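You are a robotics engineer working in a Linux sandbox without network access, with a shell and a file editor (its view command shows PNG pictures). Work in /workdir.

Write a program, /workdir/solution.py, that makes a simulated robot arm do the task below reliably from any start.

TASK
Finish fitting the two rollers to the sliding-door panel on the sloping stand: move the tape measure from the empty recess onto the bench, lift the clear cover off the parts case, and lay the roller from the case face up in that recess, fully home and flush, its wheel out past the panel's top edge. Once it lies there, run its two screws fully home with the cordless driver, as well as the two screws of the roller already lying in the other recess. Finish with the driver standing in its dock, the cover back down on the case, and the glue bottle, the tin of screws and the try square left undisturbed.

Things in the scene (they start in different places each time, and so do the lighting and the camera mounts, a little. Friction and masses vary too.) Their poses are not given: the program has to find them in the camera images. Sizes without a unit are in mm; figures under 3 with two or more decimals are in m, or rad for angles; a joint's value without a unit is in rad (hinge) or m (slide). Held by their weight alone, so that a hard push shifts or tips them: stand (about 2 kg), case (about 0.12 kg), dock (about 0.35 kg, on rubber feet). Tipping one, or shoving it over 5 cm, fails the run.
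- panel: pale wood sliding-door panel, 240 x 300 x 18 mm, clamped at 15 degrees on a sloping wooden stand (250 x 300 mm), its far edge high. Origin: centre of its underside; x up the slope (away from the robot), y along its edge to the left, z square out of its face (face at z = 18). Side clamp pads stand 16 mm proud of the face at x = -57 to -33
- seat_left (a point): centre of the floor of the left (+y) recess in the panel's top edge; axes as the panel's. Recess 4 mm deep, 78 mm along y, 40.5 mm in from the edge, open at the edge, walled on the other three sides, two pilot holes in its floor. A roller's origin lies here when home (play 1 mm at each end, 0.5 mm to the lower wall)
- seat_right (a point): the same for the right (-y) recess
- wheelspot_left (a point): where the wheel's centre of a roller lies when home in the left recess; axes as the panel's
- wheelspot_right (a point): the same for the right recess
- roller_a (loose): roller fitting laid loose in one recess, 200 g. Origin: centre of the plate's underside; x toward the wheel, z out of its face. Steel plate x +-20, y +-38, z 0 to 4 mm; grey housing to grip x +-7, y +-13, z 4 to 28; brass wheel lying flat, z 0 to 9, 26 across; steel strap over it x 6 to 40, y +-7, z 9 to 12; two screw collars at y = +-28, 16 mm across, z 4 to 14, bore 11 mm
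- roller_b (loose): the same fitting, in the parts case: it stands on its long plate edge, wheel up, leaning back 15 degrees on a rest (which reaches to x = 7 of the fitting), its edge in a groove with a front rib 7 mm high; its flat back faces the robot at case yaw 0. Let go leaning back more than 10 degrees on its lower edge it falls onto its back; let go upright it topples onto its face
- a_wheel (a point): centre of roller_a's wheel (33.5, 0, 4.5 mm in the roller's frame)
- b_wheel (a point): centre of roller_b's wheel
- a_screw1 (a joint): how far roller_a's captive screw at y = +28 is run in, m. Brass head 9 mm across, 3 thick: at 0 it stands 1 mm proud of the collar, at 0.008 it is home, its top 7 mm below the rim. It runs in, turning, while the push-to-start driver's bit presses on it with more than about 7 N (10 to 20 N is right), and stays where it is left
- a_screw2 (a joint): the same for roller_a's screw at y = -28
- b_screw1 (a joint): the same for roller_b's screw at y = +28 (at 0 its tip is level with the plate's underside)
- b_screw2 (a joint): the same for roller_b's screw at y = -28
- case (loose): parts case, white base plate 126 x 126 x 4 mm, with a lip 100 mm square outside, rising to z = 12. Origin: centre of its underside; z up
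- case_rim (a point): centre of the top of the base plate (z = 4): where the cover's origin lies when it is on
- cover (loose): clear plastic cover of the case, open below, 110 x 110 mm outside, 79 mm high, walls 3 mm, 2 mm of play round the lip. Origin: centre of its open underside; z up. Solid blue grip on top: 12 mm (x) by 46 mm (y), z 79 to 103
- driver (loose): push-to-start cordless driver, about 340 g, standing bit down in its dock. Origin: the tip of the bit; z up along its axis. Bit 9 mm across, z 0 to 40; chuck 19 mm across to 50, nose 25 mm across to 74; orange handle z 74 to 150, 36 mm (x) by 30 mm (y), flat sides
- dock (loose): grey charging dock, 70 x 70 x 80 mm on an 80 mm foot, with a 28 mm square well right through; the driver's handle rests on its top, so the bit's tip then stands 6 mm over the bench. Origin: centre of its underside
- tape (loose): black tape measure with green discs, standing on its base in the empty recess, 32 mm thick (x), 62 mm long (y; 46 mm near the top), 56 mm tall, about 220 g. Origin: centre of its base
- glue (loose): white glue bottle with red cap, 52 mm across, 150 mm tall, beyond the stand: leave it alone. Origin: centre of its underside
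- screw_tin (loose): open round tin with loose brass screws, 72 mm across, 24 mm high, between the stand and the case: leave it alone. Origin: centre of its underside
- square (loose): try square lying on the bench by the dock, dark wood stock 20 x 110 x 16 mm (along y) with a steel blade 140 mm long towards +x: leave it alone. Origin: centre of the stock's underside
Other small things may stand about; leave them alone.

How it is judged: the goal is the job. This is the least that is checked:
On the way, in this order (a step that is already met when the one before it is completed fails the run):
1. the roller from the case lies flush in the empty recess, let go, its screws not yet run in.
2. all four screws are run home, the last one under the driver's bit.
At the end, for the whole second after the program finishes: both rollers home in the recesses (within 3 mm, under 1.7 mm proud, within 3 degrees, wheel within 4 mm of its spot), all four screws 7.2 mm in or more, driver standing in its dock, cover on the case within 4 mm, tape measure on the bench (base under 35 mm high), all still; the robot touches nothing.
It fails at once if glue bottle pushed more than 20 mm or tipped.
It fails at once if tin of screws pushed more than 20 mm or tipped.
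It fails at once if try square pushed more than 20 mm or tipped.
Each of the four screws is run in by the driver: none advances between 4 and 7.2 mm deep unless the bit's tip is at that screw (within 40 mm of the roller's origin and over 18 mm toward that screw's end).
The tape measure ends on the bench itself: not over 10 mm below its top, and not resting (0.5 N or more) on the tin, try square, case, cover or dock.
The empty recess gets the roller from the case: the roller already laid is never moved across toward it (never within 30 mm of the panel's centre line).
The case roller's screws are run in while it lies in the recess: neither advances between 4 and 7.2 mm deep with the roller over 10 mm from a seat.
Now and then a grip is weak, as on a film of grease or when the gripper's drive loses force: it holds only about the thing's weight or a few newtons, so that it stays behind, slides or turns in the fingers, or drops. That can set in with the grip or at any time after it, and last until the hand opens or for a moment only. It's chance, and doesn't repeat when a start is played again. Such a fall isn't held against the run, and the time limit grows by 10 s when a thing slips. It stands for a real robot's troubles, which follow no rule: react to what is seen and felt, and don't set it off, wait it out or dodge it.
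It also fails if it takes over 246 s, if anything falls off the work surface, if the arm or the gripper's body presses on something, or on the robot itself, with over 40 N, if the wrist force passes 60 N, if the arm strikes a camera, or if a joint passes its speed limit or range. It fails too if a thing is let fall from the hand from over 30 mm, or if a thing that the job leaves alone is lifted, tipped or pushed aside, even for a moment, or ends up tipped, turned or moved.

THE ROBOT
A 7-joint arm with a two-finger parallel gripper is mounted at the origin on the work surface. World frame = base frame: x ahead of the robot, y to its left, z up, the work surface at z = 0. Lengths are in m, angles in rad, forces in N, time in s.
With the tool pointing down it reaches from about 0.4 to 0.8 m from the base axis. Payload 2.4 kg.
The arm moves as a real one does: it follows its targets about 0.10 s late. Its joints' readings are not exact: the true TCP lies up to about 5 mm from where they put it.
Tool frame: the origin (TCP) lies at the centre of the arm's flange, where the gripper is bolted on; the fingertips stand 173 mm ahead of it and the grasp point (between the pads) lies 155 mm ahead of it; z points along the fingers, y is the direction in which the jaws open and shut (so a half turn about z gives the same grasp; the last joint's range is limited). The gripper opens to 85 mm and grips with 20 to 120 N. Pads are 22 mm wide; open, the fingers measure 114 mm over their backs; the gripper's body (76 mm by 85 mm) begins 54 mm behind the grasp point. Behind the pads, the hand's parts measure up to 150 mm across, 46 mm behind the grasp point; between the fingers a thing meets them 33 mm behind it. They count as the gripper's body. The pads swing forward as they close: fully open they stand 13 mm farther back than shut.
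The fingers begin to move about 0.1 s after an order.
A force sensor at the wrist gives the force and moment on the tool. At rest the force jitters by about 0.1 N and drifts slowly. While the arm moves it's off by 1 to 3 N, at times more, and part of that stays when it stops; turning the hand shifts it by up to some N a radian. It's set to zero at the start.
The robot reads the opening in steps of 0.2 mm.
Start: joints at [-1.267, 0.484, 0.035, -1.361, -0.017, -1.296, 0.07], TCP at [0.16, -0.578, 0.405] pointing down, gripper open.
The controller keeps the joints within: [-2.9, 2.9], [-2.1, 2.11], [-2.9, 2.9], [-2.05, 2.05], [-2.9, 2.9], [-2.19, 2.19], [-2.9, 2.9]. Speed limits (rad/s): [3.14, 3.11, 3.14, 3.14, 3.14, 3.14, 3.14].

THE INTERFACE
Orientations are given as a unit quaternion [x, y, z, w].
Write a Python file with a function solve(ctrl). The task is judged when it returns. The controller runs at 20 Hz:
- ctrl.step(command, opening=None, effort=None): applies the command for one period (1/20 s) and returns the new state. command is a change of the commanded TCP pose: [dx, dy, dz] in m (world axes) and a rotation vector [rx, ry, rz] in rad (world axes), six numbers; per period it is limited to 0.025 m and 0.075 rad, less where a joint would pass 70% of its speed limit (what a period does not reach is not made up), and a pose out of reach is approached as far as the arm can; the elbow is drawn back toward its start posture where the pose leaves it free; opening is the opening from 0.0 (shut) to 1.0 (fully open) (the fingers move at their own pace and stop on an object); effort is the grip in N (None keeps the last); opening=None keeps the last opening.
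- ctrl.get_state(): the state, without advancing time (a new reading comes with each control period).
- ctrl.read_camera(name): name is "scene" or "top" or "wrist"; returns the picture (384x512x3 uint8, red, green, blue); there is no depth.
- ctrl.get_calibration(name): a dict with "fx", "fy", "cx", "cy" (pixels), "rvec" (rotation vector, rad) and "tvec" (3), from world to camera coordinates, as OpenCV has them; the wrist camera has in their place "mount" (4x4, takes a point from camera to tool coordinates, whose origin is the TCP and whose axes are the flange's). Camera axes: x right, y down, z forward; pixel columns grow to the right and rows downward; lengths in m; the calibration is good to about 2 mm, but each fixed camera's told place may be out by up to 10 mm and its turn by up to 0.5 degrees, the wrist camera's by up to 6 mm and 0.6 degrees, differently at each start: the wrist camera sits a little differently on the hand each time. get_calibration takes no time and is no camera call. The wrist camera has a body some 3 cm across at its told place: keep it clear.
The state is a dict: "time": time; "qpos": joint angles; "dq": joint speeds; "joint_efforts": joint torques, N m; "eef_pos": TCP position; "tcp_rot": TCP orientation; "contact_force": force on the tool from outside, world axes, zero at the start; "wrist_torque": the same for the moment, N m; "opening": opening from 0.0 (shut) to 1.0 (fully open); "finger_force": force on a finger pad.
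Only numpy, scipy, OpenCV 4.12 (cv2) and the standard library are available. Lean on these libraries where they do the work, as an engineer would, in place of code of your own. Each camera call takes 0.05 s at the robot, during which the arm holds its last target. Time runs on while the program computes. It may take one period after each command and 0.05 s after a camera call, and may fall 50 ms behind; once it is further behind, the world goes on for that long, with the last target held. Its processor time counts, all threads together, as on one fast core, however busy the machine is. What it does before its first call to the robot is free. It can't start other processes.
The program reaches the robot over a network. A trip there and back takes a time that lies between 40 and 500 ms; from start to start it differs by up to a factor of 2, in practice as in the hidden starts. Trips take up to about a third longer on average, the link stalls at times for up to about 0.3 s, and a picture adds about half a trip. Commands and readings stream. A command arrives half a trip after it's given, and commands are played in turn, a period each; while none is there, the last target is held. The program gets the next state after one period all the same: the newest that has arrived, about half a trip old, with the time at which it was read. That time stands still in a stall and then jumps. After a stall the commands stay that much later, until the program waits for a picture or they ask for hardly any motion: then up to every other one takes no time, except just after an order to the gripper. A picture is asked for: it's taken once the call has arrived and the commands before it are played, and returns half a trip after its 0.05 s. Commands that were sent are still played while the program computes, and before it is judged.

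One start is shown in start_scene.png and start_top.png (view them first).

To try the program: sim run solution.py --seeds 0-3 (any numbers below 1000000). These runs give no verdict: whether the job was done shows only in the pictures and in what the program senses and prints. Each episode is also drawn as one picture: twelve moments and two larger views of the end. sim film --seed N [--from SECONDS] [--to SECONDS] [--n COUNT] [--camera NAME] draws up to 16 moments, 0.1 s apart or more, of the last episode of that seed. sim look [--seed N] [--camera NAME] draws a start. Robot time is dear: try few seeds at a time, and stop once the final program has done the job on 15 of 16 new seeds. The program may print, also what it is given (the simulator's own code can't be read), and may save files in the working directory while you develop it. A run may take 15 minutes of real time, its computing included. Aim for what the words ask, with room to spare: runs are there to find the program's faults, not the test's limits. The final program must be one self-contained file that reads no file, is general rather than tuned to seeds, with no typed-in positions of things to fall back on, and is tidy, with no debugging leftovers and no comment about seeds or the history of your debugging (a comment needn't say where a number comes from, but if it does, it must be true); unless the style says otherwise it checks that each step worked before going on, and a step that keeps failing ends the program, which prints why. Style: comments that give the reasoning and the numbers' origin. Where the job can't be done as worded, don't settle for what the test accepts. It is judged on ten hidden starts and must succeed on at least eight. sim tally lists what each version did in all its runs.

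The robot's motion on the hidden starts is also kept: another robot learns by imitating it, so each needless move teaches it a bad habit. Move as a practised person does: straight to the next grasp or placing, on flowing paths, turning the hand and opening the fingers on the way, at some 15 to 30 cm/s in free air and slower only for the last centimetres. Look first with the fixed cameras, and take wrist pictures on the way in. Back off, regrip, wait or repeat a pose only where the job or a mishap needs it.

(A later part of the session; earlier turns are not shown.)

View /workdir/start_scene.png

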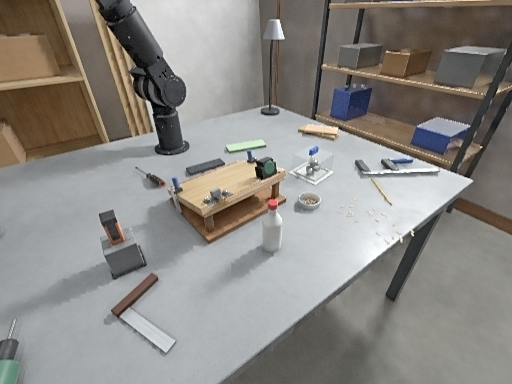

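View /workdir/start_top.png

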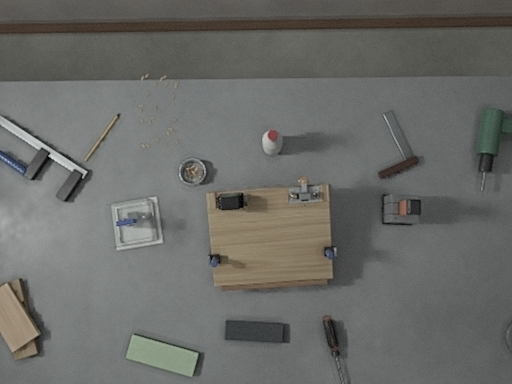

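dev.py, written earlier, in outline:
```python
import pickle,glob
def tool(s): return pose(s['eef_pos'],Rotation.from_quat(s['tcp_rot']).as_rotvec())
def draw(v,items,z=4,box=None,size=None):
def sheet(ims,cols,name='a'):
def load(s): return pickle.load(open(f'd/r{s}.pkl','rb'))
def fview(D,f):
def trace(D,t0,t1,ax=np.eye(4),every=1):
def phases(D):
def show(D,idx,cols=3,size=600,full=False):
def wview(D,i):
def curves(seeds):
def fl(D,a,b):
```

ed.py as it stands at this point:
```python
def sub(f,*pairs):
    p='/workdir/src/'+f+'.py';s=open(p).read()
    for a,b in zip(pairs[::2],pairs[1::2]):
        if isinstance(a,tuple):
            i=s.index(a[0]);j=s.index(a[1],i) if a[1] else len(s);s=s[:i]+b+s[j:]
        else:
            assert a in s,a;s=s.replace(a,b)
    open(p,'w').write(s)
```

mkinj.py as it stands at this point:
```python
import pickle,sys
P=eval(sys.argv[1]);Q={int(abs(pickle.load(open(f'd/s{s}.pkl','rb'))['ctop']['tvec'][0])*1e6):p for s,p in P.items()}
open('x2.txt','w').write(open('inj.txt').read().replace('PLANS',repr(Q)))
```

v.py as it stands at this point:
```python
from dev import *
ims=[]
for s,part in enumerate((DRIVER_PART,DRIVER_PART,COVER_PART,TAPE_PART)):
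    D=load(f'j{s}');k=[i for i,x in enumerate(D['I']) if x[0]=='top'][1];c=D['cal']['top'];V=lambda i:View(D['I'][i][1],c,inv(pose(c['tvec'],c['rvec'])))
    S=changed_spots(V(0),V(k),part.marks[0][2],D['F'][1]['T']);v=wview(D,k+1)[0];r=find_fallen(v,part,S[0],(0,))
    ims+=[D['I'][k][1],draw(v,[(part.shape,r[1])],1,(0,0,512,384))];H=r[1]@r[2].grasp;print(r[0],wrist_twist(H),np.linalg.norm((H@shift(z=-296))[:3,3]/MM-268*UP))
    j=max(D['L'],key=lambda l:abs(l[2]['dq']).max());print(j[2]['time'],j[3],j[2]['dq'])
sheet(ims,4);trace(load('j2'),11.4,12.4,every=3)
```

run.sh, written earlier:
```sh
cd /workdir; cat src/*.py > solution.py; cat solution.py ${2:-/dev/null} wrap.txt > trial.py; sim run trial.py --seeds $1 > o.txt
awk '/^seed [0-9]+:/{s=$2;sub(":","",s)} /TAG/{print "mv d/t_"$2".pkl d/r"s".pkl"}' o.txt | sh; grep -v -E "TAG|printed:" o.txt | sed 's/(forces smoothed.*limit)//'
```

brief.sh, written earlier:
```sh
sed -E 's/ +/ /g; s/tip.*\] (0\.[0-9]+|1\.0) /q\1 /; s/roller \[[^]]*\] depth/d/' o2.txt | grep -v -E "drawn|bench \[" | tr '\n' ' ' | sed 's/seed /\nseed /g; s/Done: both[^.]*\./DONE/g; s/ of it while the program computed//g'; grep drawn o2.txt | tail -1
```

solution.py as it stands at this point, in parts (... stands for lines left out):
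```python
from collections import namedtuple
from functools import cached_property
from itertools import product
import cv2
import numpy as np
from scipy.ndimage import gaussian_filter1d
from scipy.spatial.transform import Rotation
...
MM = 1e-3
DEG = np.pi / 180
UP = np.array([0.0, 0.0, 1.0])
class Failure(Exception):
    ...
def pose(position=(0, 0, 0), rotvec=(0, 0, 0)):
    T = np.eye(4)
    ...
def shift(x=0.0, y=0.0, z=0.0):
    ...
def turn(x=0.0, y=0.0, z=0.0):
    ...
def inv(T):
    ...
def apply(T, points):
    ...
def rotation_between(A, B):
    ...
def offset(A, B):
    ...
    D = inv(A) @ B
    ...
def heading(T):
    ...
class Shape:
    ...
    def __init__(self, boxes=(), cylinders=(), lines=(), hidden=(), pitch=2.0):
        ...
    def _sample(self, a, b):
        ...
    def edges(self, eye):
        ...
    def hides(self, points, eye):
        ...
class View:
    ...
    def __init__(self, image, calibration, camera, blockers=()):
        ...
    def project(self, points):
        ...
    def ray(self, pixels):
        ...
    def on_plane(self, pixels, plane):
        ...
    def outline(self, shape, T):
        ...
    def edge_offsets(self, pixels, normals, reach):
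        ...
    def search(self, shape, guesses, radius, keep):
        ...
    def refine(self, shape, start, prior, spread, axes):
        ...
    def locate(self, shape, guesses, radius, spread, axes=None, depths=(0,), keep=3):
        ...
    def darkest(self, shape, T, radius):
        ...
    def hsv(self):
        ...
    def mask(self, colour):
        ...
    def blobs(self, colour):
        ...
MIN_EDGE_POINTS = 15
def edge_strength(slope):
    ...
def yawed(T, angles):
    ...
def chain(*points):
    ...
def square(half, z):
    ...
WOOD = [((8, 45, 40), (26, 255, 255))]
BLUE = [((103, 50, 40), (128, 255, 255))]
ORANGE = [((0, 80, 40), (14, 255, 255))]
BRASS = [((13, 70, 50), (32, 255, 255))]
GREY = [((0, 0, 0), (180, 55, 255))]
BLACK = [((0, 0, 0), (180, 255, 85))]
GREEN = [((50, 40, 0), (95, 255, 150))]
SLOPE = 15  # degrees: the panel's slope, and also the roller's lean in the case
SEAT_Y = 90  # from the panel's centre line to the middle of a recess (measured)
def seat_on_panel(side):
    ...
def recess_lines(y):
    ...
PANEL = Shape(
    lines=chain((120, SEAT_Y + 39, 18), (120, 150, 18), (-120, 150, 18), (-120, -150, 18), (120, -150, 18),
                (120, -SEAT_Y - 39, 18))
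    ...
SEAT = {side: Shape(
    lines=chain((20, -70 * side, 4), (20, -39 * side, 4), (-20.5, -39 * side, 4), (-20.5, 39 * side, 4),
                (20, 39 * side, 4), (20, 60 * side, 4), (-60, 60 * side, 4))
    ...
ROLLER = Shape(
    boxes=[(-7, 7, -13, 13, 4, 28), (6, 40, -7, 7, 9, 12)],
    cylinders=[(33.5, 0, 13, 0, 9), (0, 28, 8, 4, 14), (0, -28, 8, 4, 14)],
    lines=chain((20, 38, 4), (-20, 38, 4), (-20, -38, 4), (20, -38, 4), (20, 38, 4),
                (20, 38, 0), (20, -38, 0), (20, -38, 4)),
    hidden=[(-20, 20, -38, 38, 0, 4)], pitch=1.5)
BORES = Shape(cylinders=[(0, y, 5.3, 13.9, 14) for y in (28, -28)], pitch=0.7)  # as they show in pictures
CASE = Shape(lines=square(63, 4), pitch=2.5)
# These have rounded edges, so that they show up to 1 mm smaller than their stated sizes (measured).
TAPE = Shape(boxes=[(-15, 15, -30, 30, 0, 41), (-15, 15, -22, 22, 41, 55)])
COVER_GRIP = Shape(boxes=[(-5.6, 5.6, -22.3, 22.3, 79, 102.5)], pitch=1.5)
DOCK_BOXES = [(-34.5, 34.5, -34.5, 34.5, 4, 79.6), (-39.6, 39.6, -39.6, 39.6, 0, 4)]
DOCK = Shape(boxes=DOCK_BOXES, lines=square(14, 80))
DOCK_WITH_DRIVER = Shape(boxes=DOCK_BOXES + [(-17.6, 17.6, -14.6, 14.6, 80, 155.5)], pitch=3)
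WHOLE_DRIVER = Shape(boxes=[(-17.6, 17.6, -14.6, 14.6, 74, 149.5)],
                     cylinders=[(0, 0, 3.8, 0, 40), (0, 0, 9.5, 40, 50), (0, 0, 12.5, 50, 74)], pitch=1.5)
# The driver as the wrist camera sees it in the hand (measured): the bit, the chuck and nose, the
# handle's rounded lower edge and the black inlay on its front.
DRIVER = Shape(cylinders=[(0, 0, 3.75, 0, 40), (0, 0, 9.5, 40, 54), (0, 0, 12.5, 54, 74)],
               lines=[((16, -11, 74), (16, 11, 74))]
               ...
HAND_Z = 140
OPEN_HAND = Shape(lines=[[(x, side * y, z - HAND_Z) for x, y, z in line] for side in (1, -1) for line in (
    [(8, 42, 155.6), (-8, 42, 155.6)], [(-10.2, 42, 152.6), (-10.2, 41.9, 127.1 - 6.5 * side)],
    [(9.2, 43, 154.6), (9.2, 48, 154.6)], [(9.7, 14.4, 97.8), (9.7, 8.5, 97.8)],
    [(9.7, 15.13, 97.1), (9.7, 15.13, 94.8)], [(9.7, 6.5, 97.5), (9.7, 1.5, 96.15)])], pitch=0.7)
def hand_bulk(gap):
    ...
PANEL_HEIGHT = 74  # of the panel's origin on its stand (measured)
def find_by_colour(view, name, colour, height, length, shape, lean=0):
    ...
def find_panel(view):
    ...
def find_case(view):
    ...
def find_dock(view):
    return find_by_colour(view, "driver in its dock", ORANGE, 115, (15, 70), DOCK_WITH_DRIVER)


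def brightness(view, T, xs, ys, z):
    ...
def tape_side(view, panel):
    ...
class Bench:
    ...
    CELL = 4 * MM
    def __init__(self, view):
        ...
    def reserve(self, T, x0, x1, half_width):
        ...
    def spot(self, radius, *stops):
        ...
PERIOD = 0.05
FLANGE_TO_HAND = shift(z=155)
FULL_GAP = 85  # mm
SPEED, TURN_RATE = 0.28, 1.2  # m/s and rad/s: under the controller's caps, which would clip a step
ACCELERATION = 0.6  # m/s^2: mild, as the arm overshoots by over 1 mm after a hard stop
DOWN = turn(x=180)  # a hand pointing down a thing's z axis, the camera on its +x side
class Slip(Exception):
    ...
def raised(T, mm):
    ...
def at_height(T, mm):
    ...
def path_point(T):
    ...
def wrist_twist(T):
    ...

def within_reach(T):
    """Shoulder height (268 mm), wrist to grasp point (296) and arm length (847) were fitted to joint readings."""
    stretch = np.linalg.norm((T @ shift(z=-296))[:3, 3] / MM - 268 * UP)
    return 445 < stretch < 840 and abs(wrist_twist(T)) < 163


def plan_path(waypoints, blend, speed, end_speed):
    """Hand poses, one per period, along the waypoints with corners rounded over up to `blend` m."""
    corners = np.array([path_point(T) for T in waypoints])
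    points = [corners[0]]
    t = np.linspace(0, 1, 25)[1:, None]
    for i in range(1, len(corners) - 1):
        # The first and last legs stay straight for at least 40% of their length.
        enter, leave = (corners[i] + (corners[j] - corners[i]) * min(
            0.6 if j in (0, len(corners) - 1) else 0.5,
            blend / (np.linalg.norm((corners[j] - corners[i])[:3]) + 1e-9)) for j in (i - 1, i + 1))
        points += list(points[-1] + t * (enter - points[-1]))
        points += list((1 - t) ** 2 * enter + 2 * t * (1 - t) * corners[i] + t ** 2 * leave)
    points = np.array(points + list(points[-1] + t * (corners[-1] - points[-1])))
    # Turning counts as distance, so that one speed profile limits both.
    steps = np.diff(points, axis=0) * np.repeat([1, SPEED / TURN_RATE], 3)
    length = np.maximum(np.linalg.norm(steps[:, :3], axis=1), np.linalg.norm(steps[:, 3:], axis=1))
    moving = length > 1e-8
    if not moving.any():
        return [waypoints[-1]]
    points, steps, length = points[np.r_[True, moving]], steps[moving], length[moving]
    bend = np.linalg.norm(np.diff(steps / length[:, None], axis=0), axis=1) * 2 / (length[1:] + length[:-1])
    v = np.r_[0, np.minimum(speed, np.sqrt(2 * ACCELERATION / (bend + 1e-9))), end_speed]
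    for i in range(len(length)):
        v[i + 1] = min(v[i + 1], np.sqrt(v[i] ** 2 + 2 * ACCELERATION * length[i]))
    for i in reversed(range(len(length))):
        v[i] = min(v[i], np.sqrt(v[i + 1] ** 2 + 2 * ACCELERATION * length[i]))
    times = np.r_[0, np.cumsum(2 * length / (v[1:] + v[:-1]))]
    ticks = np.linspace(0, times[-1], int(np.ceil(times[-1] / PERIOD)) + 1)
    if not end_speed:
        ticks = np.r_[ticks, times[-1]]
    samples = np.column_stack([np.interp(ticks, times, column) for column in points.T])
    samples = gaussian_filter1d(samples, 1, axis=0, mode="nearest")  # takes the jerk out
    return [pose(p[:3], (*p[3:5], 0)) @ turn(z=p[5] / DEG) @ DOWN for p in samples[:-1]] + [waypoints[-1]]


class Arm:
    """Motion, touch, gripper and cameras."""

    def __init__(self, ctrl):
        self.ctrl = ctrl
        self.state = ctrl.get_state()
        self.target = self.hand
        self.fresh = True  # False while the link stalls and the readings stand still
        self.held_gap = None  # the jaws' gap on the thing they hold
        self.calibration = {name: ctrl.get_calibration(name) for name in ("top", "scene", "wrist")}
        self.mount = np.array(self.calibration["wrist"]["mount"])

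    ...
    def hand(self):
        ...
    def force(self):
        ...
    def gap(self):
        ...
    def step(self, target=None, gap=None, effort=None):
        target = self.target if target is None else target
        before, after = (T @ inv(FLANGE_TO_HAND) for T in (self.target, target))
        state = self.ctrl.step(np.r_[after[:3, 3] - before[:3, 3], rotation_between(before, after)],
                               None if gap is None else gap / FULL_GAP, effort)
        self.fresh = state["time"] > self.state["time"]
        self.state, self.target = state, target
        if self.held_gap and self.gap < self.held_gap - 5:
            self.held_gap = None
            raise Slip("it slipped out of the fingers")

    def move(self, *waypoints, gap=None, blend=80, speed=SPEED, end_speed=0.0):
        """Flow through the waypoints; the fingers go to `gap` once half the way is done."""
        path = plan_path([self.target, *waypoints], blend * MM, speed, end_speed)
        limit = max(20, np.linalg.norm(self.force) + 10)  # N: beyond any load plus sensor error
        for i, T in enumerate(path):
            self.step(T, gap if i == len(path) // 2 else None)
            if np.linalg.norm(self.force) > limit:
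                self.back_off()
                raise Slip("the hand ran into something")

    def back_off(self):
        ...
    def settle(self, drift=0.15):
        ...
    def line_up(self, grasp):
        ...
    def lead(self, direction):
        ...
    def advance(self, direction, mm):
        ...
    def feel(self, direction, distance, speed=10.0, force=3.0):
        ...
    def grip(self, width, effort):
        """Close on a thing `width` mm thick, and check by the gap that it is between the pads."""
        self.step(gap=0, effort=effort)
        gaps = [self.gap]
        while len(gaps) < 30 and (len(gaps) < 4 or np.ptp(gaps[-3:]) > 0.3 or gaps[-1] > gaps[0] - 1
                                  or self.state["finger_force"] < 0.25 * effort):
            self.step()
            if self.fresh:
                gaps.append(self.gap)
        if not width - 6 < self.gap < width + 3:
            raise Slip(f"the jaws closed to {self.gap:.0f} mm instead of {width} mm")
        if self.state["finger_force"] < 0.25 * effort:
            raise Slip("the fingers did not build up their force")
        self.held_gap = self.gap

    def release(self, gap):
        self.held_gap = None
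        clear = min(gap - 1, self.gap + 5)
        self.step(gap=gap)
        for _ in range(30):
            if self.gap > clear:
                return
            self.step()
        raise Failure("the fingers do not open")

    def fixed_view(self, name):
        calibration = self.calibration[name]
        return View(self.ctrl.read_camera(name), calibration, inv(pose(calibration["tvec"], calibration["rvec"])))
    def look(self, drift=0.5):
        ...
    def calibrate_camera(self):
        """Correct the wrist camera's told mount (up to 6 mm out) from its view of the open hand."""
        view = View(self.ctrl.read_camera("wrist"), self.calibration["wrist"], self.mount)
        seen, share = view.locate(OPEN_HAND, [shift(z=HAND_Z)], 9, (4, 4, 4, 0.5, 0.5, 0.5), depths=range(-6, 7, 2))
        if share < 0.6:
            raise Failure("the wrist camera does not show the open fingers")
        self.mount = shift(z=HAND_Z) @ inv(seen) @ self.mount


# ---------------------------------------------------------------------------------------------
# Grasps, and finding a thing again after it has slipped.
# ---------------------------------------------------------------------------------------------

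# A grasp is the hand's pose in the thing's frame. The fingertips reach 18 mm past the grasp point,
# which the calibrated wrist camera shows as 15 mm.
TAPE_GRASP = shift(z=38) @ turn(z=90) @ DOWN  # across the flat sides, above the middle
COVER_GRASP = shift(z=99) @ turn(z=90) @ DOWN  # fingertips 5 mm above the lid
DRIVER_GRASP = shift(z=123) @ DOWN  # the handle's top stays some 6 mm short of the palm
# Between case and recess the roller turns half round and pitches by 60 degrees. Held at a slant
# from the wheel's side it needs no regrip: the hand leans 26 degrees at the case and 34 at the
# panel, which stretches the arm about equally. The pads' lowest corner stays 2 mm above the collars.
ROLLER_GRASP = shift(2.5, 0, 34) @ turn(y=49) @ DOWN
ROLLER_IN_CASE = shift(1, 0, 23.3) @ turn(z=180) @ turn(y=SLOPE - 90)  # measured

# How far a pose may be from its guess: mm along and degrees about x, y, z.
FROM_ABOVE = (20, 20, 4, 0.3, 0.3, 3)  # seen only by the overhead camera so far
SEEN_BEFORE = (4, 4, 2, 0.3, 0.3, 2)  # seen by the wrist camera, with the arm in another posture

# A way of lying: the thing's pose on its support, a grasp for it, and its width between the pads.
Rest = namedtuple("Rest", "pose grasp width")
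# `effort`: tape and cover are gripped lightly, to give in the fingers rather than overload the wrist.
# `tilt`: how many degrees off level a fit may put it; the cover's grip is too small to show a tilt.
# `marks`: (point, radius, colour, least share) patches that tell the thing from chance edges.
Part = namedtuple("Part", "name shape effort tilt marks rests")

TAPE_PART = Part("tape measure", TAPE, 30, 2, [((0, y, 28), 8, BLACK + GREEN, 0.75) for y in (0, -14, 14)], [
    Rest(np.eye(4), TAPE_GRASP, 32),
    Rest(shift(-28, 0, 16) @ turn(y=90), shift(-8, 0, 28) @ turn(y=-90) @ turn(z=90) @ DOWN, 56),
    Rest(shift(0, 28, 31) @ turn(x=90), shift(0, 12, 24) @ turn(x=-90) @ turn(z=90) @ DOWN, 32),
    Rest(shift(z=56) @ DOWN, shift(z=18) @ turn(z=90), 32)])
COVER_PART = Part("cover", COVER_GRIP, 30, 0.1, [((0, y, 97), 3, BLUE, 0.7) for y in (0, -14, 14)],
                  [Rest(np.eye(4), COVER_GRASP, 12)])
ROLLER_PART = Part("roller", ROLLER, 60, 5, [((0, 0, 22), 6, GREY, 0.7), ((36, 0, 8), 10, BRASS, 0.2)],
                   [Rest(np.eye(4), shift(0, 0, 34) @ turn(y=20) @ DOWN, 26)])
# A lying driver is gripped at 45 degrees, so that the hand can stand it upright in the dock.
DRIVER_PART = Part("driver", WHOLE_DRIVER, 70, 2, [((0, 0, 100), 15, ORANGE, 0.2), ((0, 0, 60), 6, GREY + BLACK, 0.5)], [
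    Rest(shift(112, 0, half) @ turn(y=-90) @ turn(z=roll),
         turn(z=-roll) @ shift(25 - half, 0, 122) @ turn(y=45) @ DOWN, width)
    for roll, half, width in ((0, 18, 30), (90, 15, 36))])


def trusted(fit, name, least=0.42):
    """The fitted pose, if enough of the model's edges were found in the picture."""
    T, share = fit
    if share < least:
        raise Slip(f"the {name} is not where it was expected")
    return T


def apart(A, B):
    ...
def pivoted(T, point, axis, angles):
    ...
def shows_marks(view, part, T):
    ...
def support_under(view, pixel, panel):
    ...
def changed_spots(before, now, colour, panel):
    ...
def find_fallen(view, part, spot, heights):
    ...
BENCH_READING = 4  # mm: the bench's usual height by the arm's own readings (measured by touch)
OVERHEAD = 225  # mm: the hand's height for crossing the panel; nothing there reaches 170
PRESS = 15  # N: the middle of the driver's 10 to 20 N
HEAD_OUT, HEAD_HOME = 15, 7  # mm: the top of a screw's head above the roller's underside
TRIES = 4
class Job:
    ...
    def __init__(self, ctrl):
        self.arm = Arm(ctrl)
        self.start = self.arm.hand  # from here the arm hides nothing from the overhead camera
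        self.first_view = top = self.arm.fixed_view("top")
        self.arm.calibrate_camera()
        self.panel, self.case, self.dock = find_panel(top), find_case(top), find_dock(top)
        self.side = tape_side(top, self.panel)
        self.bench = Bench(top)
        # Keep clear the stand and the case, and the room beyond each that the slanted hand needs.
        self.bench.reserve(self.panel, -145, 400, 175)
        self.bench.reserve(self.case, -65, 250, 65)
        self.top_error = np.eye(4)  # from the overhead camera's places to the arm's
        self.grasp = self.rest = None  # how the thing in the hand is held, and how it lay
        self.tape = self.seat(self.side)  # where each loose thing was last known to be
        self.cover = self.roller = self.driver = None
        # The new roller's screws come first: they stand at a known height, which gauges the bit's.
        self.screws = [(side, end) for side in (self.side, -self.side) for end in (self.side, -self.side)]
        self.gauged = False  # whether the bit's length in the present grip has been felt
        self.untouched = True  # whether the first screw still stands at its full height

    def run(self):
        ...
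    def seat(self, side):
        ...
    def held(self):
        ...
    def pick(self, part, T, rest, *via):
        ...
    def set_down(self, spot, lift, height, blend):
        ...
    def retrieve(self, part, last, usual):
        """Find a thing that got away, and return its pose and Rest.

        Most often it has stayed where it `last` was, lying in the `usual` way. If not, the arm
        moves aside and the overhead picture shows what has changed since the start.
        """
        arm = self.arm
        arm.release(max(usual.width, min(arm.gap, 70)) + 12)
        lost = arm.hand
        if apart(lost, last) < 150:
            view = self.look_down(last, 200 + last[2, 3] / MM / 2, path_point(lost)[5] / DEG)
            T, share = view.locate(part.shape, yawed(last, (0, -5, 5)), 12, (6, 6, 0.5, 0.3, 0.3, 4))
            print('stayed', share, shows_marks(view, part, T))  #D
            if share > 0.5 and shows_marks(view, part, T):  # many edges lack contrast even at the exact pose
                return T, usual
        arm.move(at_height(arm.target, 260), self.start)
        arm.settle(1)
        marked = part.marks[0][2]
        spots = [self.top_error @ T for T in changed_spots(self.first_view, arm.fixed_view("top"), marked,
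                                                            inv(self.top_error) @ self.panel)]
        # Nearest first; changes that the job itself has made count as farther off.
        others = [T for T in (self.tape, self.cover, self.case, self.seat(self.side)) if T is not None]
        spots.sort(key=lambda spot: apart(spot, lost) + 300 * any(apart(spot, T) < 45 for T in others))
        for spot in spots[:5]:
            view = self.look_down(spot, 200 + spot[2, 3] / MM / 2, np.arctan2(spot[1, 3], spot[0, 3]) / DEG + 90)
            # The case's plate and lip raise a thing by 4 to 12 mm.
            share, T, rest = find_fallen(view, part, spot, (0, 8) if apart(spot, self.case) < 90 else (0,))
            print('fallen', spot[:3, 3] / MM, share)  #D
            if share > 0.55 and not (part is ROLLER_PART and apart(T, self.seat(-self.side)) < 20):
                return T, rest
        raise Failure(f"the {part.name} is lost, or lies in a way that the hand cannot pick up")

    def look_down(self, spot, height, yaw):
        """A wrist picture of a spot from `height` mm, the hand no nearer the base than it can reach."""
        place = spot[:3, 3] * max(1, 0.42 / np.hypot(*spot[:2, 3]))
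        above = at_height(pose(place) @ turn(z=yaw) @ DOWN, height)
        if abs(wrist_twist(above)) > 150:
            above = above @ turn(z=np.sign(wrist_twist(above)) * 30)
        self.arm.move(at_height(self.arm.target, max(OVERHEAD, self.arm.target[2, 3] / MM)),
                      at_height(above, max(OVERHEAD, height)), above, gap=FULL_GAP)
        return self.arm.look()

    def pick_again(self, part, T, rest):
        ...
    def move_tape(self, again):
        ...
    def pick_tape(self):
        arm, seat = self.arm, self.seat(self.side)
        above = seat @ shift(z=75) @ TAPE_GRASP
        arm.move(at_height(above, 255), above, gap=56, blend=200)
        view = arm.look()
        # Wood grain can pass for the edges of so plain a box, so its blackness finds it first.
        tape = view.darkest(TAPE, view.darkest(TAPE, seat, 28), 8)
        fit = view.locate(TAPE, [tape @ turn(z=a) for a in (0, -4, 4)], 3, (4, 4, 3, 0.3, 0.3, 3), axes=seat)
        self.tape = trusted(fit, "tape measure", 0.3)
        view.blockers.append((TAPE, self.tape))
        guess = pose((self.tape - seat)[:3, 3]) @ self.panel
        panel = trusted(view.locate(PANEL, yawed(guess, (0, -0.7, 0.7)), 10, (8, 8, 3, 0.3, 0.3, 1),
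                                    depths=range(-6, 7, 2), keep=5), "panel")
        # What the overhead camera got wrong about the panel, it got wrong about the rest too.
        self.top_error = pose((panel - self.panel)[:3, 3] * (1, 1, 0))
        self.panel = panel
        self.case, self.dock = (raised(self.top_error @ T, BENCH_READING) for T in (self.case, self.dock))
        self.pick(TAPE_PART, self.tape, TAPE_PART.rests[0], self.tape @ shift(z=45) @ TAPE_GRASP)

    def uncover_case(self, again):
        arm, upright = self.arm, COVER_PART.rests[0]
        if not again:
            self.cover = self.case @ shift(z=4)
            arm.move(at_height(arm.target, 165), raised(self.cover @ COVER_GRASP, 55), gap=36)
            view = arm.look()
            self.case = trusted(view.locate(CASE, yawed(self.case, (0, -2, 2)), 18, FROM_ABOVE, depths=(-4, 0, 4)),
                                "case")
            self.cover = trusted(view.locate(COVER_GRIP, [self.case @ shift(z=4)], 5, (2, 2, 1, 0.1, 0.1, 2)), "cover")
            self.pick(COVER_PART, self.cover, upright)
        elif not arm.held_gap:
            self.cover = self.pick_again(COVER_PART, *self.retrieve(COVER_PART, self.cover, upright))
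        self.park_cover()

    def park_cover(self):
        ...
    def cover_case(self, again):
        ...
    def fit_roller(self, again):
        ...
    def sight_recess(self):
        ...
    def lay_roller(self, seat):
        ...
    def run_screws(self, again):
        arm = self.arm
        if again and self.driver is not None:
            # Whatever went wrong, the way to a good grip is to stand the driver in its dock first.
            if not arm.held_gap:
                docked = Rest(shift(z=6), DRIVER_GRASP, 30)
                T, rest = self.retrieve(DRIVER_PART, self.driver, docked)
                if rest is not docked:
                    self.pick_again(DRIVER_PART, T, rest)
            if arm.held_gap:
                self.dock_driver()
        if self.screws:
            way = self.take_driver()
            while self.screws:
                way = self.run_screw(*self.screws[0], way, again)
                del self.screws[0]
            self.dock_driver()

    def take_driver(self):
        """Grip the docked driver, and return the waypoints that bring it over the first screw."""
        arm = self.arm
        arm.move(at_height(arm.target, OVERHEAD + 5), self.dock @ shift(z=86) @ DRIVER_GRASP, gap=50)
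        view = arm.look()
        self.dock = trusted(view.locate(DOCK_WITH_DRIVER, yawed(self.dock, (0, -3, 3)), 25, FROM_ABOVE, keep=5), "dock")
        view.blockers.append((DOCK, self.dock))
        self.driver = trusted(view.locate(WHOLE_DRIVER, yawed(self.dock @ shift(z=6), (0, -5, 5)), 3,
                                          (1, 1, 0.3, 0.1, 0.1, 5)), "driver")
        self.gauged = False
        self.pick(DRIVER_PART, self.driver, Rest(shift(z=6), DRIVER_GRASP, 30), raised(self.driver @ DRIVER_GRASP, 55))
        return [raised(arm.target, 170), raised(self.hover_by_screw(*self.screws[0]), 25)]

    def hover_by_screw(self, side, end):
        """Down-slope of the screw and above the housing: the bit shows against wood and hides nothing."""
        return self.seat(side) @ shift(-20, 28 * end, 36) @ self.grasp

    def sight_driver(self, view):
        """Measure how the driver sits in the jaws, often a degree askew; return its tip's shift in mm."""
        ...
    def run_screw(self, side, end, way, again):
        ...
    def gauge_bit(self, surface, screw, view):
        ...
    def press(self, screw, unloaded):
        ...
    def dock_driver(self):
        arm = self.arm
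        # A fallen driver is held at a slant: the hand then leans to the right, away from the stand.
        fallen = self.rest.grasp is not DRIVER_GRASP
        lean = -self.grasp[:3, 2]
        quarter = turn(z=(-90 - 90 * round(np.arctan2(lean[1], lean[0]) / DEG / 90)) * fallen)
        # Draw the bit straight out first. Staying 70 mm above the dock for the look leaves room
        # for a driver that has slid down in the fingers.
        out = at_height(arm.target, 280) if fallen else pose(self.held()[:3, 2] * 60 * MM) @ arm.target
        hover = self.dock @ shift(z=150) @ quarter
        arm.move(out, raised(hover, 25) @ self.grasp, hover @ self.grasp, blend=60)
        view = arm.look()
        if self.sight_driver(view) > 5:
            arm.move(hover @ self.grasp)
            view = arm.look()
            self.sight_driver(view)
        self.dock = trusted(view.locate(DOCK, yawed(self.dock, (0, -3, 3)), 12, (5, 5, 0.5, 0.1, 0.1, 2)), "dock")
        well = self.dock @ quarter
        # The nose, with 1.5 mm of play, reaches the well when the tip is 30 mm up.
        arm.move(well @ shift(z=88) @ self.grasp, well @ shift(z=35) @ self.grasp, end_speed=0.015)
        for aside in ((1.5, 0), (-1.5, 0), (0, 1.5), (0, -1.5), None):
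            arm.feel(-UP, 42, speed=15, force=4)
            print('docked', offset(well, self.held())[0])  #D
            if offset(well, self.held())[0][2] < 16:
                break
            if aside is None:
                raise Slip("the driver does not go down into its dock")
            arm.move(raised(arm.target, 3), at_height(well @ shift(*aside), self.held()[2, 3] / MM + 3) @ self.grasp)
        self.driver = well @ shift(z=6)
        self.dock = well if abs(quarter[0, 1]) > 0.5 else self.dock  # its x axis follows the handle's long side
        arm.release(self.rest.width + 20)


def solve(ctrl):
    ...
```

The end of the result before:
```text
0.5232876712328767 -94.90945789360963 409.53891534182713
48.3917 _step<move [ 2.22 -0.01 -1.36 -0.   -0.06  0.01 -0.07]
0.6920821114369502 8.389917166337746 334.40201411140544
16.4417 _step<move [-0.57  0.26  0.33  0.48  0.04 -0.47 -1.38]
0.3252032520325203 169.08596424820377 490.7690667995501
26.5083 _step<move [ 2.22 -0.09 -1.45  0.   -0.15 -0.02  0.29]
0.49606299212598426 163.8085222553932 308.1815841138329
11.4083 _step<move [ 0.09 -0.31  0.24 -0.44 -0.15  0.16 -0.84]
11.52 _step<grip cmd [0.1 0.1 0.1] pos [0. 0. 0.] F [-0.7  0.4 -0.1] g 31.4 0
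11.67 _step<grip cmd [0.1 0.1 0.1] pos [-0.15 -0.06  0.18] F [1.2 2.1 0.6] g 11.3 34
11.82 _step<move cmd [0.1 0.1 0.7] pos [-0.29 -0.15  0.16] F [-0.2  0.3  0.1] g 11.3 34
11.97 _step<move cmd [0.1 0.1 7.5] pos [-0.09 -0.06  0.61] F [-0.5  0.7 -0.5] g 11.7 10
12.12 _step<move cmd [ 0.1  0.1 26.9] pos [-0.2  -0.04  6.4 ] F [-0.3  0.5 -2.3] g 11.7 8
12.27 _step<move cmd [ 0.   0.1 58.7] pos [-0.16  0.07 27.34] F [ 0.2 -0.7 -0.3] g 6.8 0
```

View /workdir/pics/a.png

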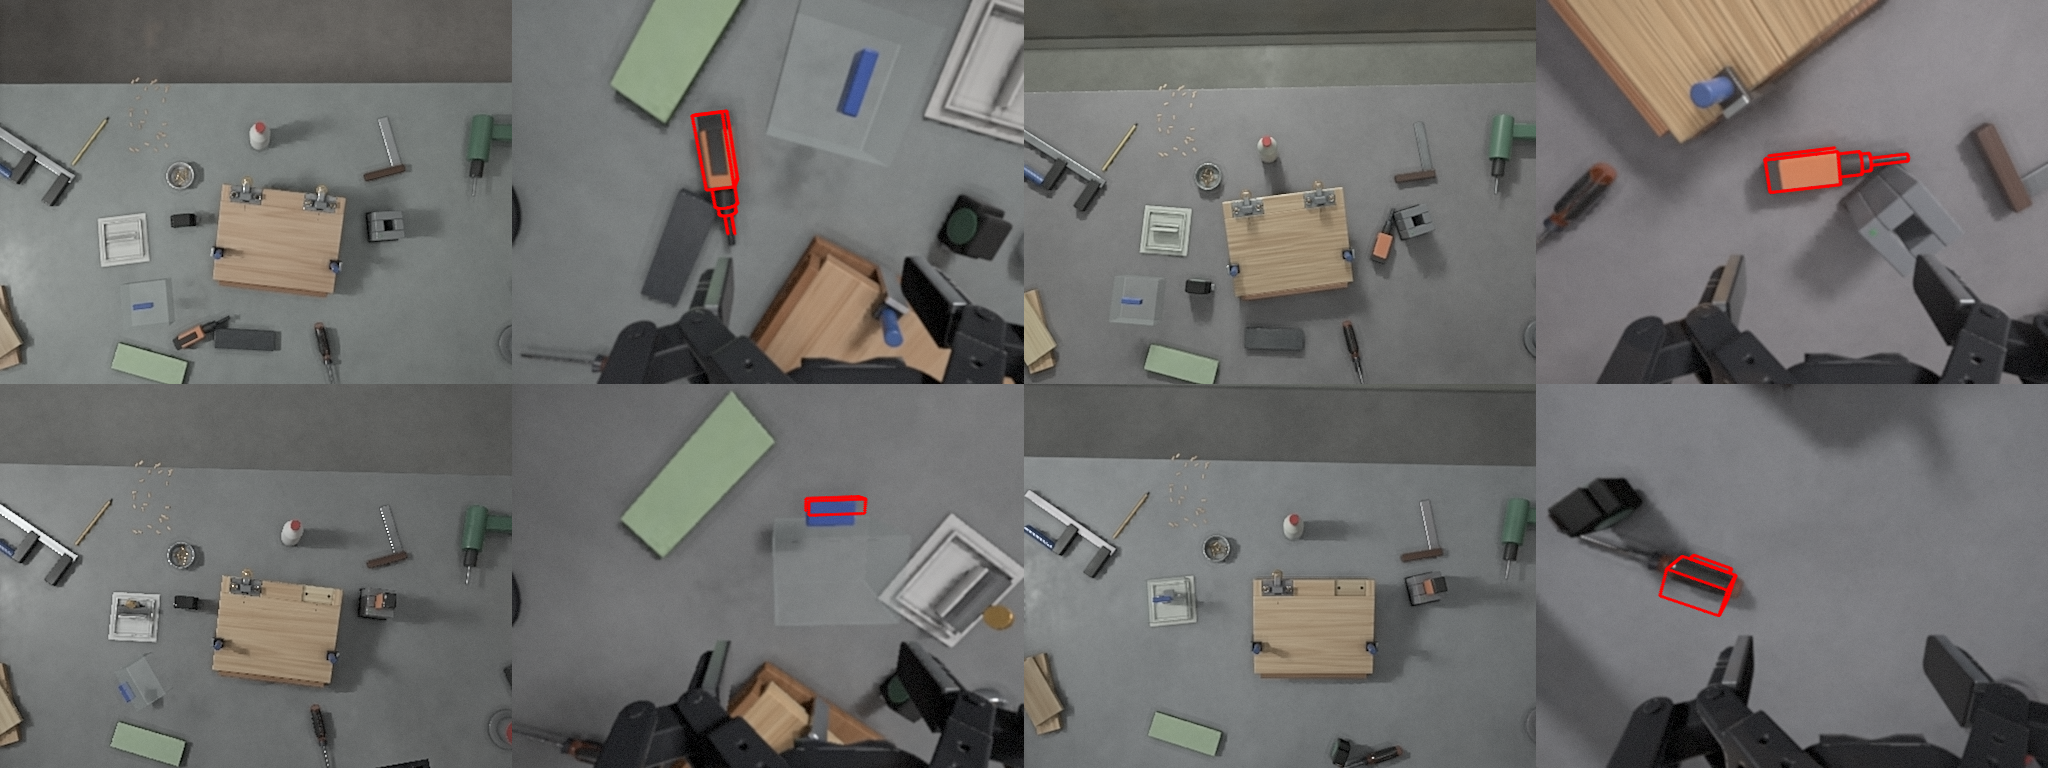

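```bash
cd /workdir; export OPENBLAS_NUM_THREADS=1; cat > ff.py <<'E'
from dev import *
import sys
for s in sys.argv[1:]:
    L=load(s)['L'];out=[];det=[]
    for k,l in enumerate(L):
        if l[1]==0 and 'grip' in l[3]:
            a=k
            while 'grip' in L[a][3]: a+=1
            b=a
            while b<len(L) and L[b][1] is None: b+=1
            f=np.array([x[2]['finger_force'] for x in L[a:b]]);g=np.array([x[2]['opening']*85 for x in L[a:b]])
            if len(f): 
                out.append('%.0f[%.0f-%.0f]'%(g[0],f.min(),f.max()))
                if f.min()<.75*f.max(): i=max(np.argmax(f<.85*f.max())-3,0);det.append(('%.1f'%L[a+i][2]['time'],int(i),f[i:i+16].round().astype(int).tolist(),g[i:i+16:2].round(1).tolist(),int((f<.75*f.max()).sum())))
    print(s,*out,*det)
E
python3 ff.py 4 5 6 7 8 9 10 11 i0 i2 j0 j1 j2
```

```text
4 32[30-32] 11[33-34] 23[59-61] 29[69-71] 11[0-34] 12[29-31] 11[33-34] ('62.1', 0, [34, 34, 10, 6, 6, 5, 5, 3, 2, 0, 0], [11.3, 11.7, 11.9, 11.9, 11.9, 0.4], 9)
5 32[30-32] 11[33-34] 24[59-60] 29[69-71] 11[33-35]
6 31[30-32] 11[33-34] 23[59-60] 29[29-75] 11[33-35] ('33.5', 67, [69, 69, 70, 53, 33, 30, 30, 30, 30, 30, 29, 29, 29, 29, 73, 73], [29.2, 29.2, 29.6, 29.6, 29.6, 29.6, 29.6, 29.2], 11)
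7 31[30-32] 11[34-35] 23[59-61] 30[67-69] 11[33-34]
8 31[30-32] 11[34-34] 23[59-60] 29[68-70] 11[33-35]
9 32[29-31] 11[33-35] 24[59-60] 29[69-71] 11[33-35]
10 31[30-31] 11[33-35] 23[59-60] 29[69-71] 11[0-33] 11[29-32] 11[29-33] ('61.2', 0, [33, 33, 24, 20, 20, 20, 19, 17, 13, 0, 0], [11.3, 11.5, 11.5, 11.5, 11.5, 1.4], 9)
11 31[30-32] 11[34-35] 23[59-60] 29[68-71] 11[34-35]
i0 31[30-31] 11[33-36] 24[59-59]
i2 32[30-32] 11[33-35] 24[59-59]
j0 31[30-31] 11[33-36] 24[59-60] 29[69-71]
j1 31[31-32] 11[33-34] 24[59-60] 29[69-70]
j2 31[6-36] 11[0-34] 11[32-32] ('5.2', 0, [30, 30, 16, 7, 6, 36, 35, 35, 35, 35, 35, 35, 35, 35, 35, 35], [31.4, 31.6, 31.8, 31.4, 31.4, 31.4, 31.4, 31.4], 3) ('11.8', 0, [34, 34, 14, 10, 9, 9, 8, 6, 4, 0, 0], [11.3, 11.7, 11.7, 11.7, 11.7, 0.6], 9)
```

```bash
cd /workdir; export OPENBLAS_NUM_THREADS=1; python3 - <<'E'
from ed import sub
sub('d_arm',
"        self.calibration = {","        self.last_grip = None  # kept until the thing has been carried off\n        self.calibration = {",
"class Arm:",'Grip = namedtuple("Grip", "hand width effort")\n\n\nclass Arm:',
'''        for i, T in enumerate(path):
            self.step(T, gap if i == len(path) // 2 else None)
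''','''        grip, self.last_grip = self.last_grip, None
        for i, T in enumerate(path):
            self.step(T, gap if i == len(path) // 2 else None)
            # A sound grip holds its force to a few per cent. If it fades while the thing is barely
            # off its support, gripping again here is quicker and safer than losing it on the way.
            if grip and self.state["finger_force"] < 0.75 * grip.effort \\
                    and np.linalg.norm(offset(grip.hand, self.target)[0]) < 25:
                self.regrip(grip)
                return self.move(*waypoints, gap=gap, blend=blend, speed=speed, end_speed=end_speed)
''',
'''        self.held_gap = self.gap
''','''        self.held_gap = self.gap
        self.last_grip = Grip(self.target, width, effort)

    def regrip(self, grip):
        """Put the thing back by touch, as it may have slid down, and grip it afresh."""
        print(f"at {self.state['time']:.1f} s the grip went weak: gripping again")
        back = (grip.hand - self.target)[:3, 3]
        distance = np.linalg.norm(back)
        if distance > 0.5 * MM:
            self.feel(back / distance, distance / MM, speed=15)
        self.release(grip.width + 12)
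        self.move(grip.hand)
        self.grip(grip.width, grip.effort)
        self.last_grip = None
''',
'''        self.held_gap = None
        clear =''','''        self.held_gap = self.last_grip = None
        clear =''',
"def plan_path",'''def halfway_round(A, B, height):
    """A waypoint that keeps a long swing from A to B from cutting in toward the base."""
    p = (path_point(A) + path_point(B)) / 2
    reach = (np.hypot(*A[:2, 3]) + np.hypot(*B[:2, 3])) / 2
    return pose((*p[:2] * reach / np.hypot(*p[:2]), height * MM), UP * p[5]) @ DOWN


def plan_path''')
sub('e_job',
"arm.move(at_height(arm.target, 260), self.start)","arm.move(at_height(arm.target, 260), halfway_round(lost, self.start, 260), self.start)",
'''                      at_height(above, max(OVERHEAD, height)), above, gap''','''                      halfway_round(self.arm.target, above, 250), above, gap''',
"200 + last[2, 3] / MM / 2","OVERHEAD + last[2, 3] / MM / 4","200 + spot[2, 3] / MM / 2","OVERHEAD + spot[2, 3] / MM / 4",
"share > 0.55 and not","share > 0.47 and not",
"                    self.pick_again(DRIVER_PART, T, rest)\n","                    self.pick_fallen_driver(T, rest)\n",
"    def take_driver",'''    def pick_fallen_driver(self, T, rest):
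        """Grip a lying driver at a slant. If the arm cannot lean that way, first lay it down turned."""
        if not within_reach(T @ rest.grasp):
            self.pick_again(DRIVER_PART, T, rest._replace(grasp=inv(rest.pose) @ shift(z=21) @ DOWN))
            spot = self.top_error @ self.bench.spot(100, self.dock) @ turn(z=90)  # handle to the right
            T = self.set_down(spot, at_height(self.arm.target, OVERHEAD), OVERHEAD, blend=60)
        self.pick_again(DRIVER_PART, T, rest)

    def take_driver''')
s=open('inj.txt').read()
s=s.replace("a._due=None if d is None else a.state['time']+d;a._k=k","a._due=None if d in(None,'w') else a.state['time']+d;a._k=k;a._w=a.state['time']+.12 if d=='w' else None")
s=s.replace("    _s0(a,target,gap,effort)\n","    _s0(a,target,gap,effort)\n    if not a.held_gap: a._w=None\n    if getattr(a,'_w',None) and a.state['time']>a._w: a.state=dict(a.state,finger_force=8.)\n")
open('inj.txt','w').write(s)
E
python3 mkinj.py "{0:dict(tape=['w'],cover=['w'],roller=['w'],driver=['w']),1:dict(driver=[1.3]),2:dict(roller=[1.6]),3:dict(driver=[.3])}"; sh run.sh 0-3 x2.txt > o2.txt; sh brief.sh
```

```text

seed 0: ran (71.72 s, 0.28 s)  peaks : {'wrist_N': 21.02, 'joint_speed': 0.38}  at 5.6 s the grip went weak: gripping again  at 12.9 s the grip went weak: gripping again  at 21.5 s the grip went weak: gripping again  held [-1.2 -0.7 -1.2] [-0.2 3. -0.1] 0.62  seat [-2.4 -0.9 2.4] [-0. 0.1 -0.8]  floor True [ 1.7 -0.1 -0.7]  laid [-0.5 -0.5] [ 0.2 0.1 -0.4]  at 35.3 s the grip went weak: gripping again  q0.91 touch [ 0.3 -0. 1.3] d 7.91  q0.77 d 8.05  q0.91 d 8.04  q0.9 d 7.98  q0.92 docked [ 0.1 -0.1 6.7]  covered [-0.1 -0. 4.5] [-1.8 -0.2 0. ]  cover [ 0.8 -0.8 4.1]  DONE 
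seed 1: stopped at 58.70 s: the arm or the gripper's body pressed on something with over 40 N (gripper body on panel_c8) (58.7 s, 1.44 s)  peaks : {'wrist_N': 36.17, 'joint_speed': 0.47}  held [-2.2 -0.4 0.8] [0.5 0.6 0.1] 0.64  seat [-3.5 2.2 2.2] [-0.1 -0. -0.3]  floor True [ 2.4 -0.1 -0.8]  laid [-0.6 -0.1] [ 0.3 -0.2 -0. ]  INJECTED driver 31.4  run_screws, try 1, at 32.1 s: it slipped out of the fingers  fallen [ 516.6 -222.6 4. ] 0.6558265582655827  run_screws, try 2, at 43.7 s: the hand ran into something  stayed 0.33993399339933994 False  fallen [ 517.2 -222.5 4. ] 0.6814404432132964 
seed 2: ran (47.02 s, 3.67 s)  peaks : {'wrist_N': 17.22, 'joint_speed': 0.44}  INJECTED roller 21.4  fit_roller, try 1, at 22.3 s: it slipped out of the fingers  fallen [541.3 153. 4. ] 0.29473684210526313  fallen [514.7 253.2 4. ] 0.0  fallen [ 566.7 -301.2 4. ] 0.0  fallen [329.7 306.7 4. ] 0.0  fallen [ 591.7 -151.5 118.1] 0.0  Stopped: the roller is lost, or lies in a way that the hand cannot pick up 
seed 3: ran (35.71 s, 0.28 s)  peaks : {'wrist_N': 18.76, 'joint_speed': 0.41}  held [-0.6 -0.5 -0.6] [ 0.1 0.8 -0.1] 0.66  seat [-3.5 2.6 1.1] [-0.1 -0. -0.2]  floor True [ 1.8 -0.2 -0.3]  laid [-0.4 -0.1] [ 0.5 -0.7 -0.6]  INJECTED driver 29.5  run_screws, try 1, at 30.2 s: it slipped out of the fingers  stayed 0.6020408163265306 False  Stopped: the driver is lost, or lies in a way that the hand cannot pick up 4 run seed 3 drawn, picture: /workdir/pics/film_53_3.png
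```

```bash
cd /workdir; export OPENBLAS_NUM_THREADS=1; cp d/r2.pkl d/rk2.pkl; python3 - <<'E'
from ed import sub
sub('e_job',
("# A lying driver is gripped","\n\ndef trusted"),'''DRIVER_PART = Part("driver", WHOLE_DRIVER, 70, 0.1, [((18, 0, 82), 15, ORANGE, 0.04)],
                   [Rest(shift(z=6), DRIVER_GRASP, 30)])
''',
("        if again and self.driver is not None:","        if self.screws:"),'''        if arm.held_gap:  # whatever went wrong, the way to a good grip is through the dock
            self.dock_driver()
        elif again:
            arm.release(50)
''',
'''        if self.screws:
            way = self.take_driver()
''','''        driver = self.sight_dock()
        if self.screws:
            self.gauged = False
            self.pick(DRIVER_PART, driver, DRIVER_PART.rests[0], raised(driver @ DRIVER_GRASP, 55))
            # The bit leaves the well after 74 mm, before the path starts to bend.
            way = [raised(arm.target, 170), raised(self.hover_by_screw(*self.screws[0]), 20)]
''',
("    def pick_fallen_driver","    def hover_by_screw"),'''    def sight_dock(self):
        """Go over the dock, and return the pose of the driver that stands in it."""
        self.arm.move(at_height(self.arm.target, max(OVERHEAD, self.arm.target[2, 3] / MM) + 5),
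                      self.dock @ shift(z=86) @ DRIVER_GRASP, gap=50)
        view = self.arm.look()
        dock, share = view.locate(DOCK_WITH_DRIVER, yawed(self.dock, (0, -3, 3)), 25, FROM_ABOVE, keep=5)
        if not shows_marks(view, DRIVER_PART, dock @ shift(z=6)):
            raise Failure("the driver is not in its dock, and the hand cannot stand a fallen driver up")
        self.dock = trusted((dock, share), "dock")
        view.blockers.append((DOCK, dock))
        return trusted(view.locate(WHOLE_DRIVER, yawed(dock @ shift(z=6), (0, -5, 5)), 3, (1, 1, 0.3, 0.1, 0.1, 5)),
                       "driver")

''',
("        # A fallen driver is held at","        view = arm.look()\n        if self.sight_driver(view) > 5"),'''        # Draw the bit straight out first. Staying 70 mm above the dock for the look leaves room
        # for a driver that has slid down in the fingers.
        hover = self.dock @ shift(z=150)
        arm.move(pose(self.held()[:3, 2] * 60 * MM) @ arm.target, raised(hover, 25) @ self.grasp, hover @ self.grasp,
                 blend=60)
''',
"        well = self.dock @ quarter\n","        well = self.dock\n",
("        self.driver = well @ shift(z=6)","\n\ndef solve"),"        arm.release(50)\n",
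"self.cover = self.roller = self.driver = None","self.cover = self.roller = None",
'''        if not within_reach(T @ rest.grasp):
            raise Failure(f"the {part.name} has''','''        # The finger links (150 mm across) and the gripper's body must stay clear of the stand.
        knuckles = np.array([*product((-20, 20), (-75, 75), [-46]), *product((-42, 42), (-42, 42), [-54])]) * MM
        x, y, z = apply(inv(self.panel) @ T @ rest.grasp, knuckles).T / MM
        if not within_reach(T @ rest.grasp) or ((np.abs(x) < 130) & (np.abs(y) < 158) & (z < 22)).any():
            raise Failure(f"the {part.name} has''')
E
cat > v.py <<'E'
from dev import *
for s in [0,3,4,5,6,7,8,9,10,11,'j1']:
    D=load(s);f=[f for f in D['F'] if f['shape']=='DOCK_WITH_DRIVER' and f['i']][0];v=fview(D,f)
    print(s,[t for t in(.04,.08,.12,.16,.2,.3) if shows_marks(v,DRIVER_PART._replace(marks=[((18,0,82),15,ORANGE,t)]),f['T']@shift(z=6))][-1:],{g['shape']:round(min(h['q'] for h in D['F'] if h['shape']==g['shape'] and h['i']),2) for g in D['F'] if g['i']}.values())
D=load('k2');k=[i for i,x in enumerate(D['I']) if x[0]=='top'][1];sheet([D['I'][k][1],D['I'][k+1][1]],2)
E
python3 v.py; python3 mkinj.py "{3:dict(driver=[.3],tape=[.15]),5:dict(roller=[.15],cover=[None,.2])}"; sh run.sh 3,5 x2.txt > o2.txt; sh brief.sh
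```

View /workdir/pics/a.png

```text
0 [0.16] dict_values([1.0, 0.7, 0.87, 0.95, 0.5, 0.53, 0.84, 0.74, 0.72, 0.77, 0.77, 0.78])
3 [0.16] dict_values([0.99, 0.62, 0.98, 0.88, 0.62, 0.55, 0.7, 0.75, 0.6])
4 [0.12] dict_values([1.0, 0.59, 0.87, 0.92, 0.6, 0.58, 0.77, 0.66, 0.67, 0.89, 0.78, 0.7])
5 [0.2] dict_values([1.0, 0.62, 0.98, 0.96, 0.62, 0.44, 0.91, 0.73, 0.6, 0.91, 0.74, 0.78])
6 [0.16] dict_values([0.99, 0.54, 0.97, 0.96, 0.64, 0.56, 0.76, 0.7, 0.66, 0.69, 0.79, 0.66])
7 [0.2] dict_values([1.0, 0.59, 0.85, 0.97, 0.62, 0.54, 0.75, 0.64, 0.62, 0.69, 0.74, 0.74])
8 [0.08] dict_values([1.0, 0.69, 0.84, 0.91, 0.68, 0.57, 0.75, 0.66, 0.67, 0.87, 0.76, 0.64])
9 [0.2] dict_values([1.0, 0.69, 0.81, 0.96, 0.6, 0.51, 0.84, 0.71, 0.59, 0.9, 0.72, 0.75])
10 [0.16] dict_values([1.0, 0.72, 0.89, 0.95, 0.67, 0.56, 0.76, 0.72, 0.76, 0.9, 0.72, 0.72])
11 [0.2] dict_values([1.0, 0.64, 0.86, 0.96, 0.47, 0.35, 0.76, 0.63, 0.61, 0.86, 0.77, 0.75])
j1 [0.3] dict_values([1.0, 0.64, 0.91, 0.96, 0.56, 0.53, 0.86, 0.65, 0.78])

seed 3: ran (75.24 s, 0.37 s)  peaks : {'wrist_N': 13.75, 'joint_speed': 0.41}  INJECTED tape 5.3  move_tape, try 1, at 6.0 s: it slipped out of the fingers  stayed 0.5317725752508361 True  again [ 0. -0. 0.]  held [-1.2 -0.6 -0.7] [0.3 0.7 0. ] 0.63  seat [-5.8 2.2 1.7] [-0.2 0. -0.5]  floor True [ 1.7 -0.2 -0.3]  laid [-0.6 -0.1] [ 0.9 -0.5 -1. ]  INJECTED driver 35.9  run_screws, try 1, at 36.6 s: it slipped out of the fingers  q0.82 touch [ 0.1 -0.1 1.1] d 7.85  q0.87 d 7.92  q0.67 d 7.69  q0.87 d 7.8  q0.81 docked [0.1 0.2 7. ]  covered [-0.1 0. 4.3] [-0.4 -0.2 0.1]  cover [ 0. -0.5 4.6]  DONE 
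seed 5: ran (83.92 s, 0.16 s)  peaks : {'wrist_N': 25.9, 'joint_speed': 0.43}  INJECTED roller 20.1  fit_roller, try 1, at 20.7 s: it slipped out of the fingers  stayed 0.7735849056603774 True  again [ 0. -0. 0.]  at 27.5 s the grip went weak: gripping again  held [-0.9 -0.6 -0.2] [-0.2 4.1 -0.1] 0.66  seat [-4. 1.8 2.1] [ 0.1 -0. 0.1]  floor True [ 2.1 -0.2 -0.6]  laid [ 0.4 -0.4] [-0.7 0.1 -0.3]  q0.9 touch [ 0.1 -0.1 1.4] d 7.86  q0.92 d 8.0  q0.92 d 7.91  q0.93 d 7.93  q0.91 docked [ 0.1 -0.1 6.3]  INJECTED cover 71.1  cover_case, try 1, at 71.8 s: it slipped out of the fingers  stayed 0.8366013071895425 True  again [-0. 0. -0.]  covered [-0. 0.1 3.2] [-0.1 -0.2 0. ]  cover [ 1. -0.4 3.6]  DONE 2 run seed 5 drawn, picture: /workdir/pics/film_55_5.png
```

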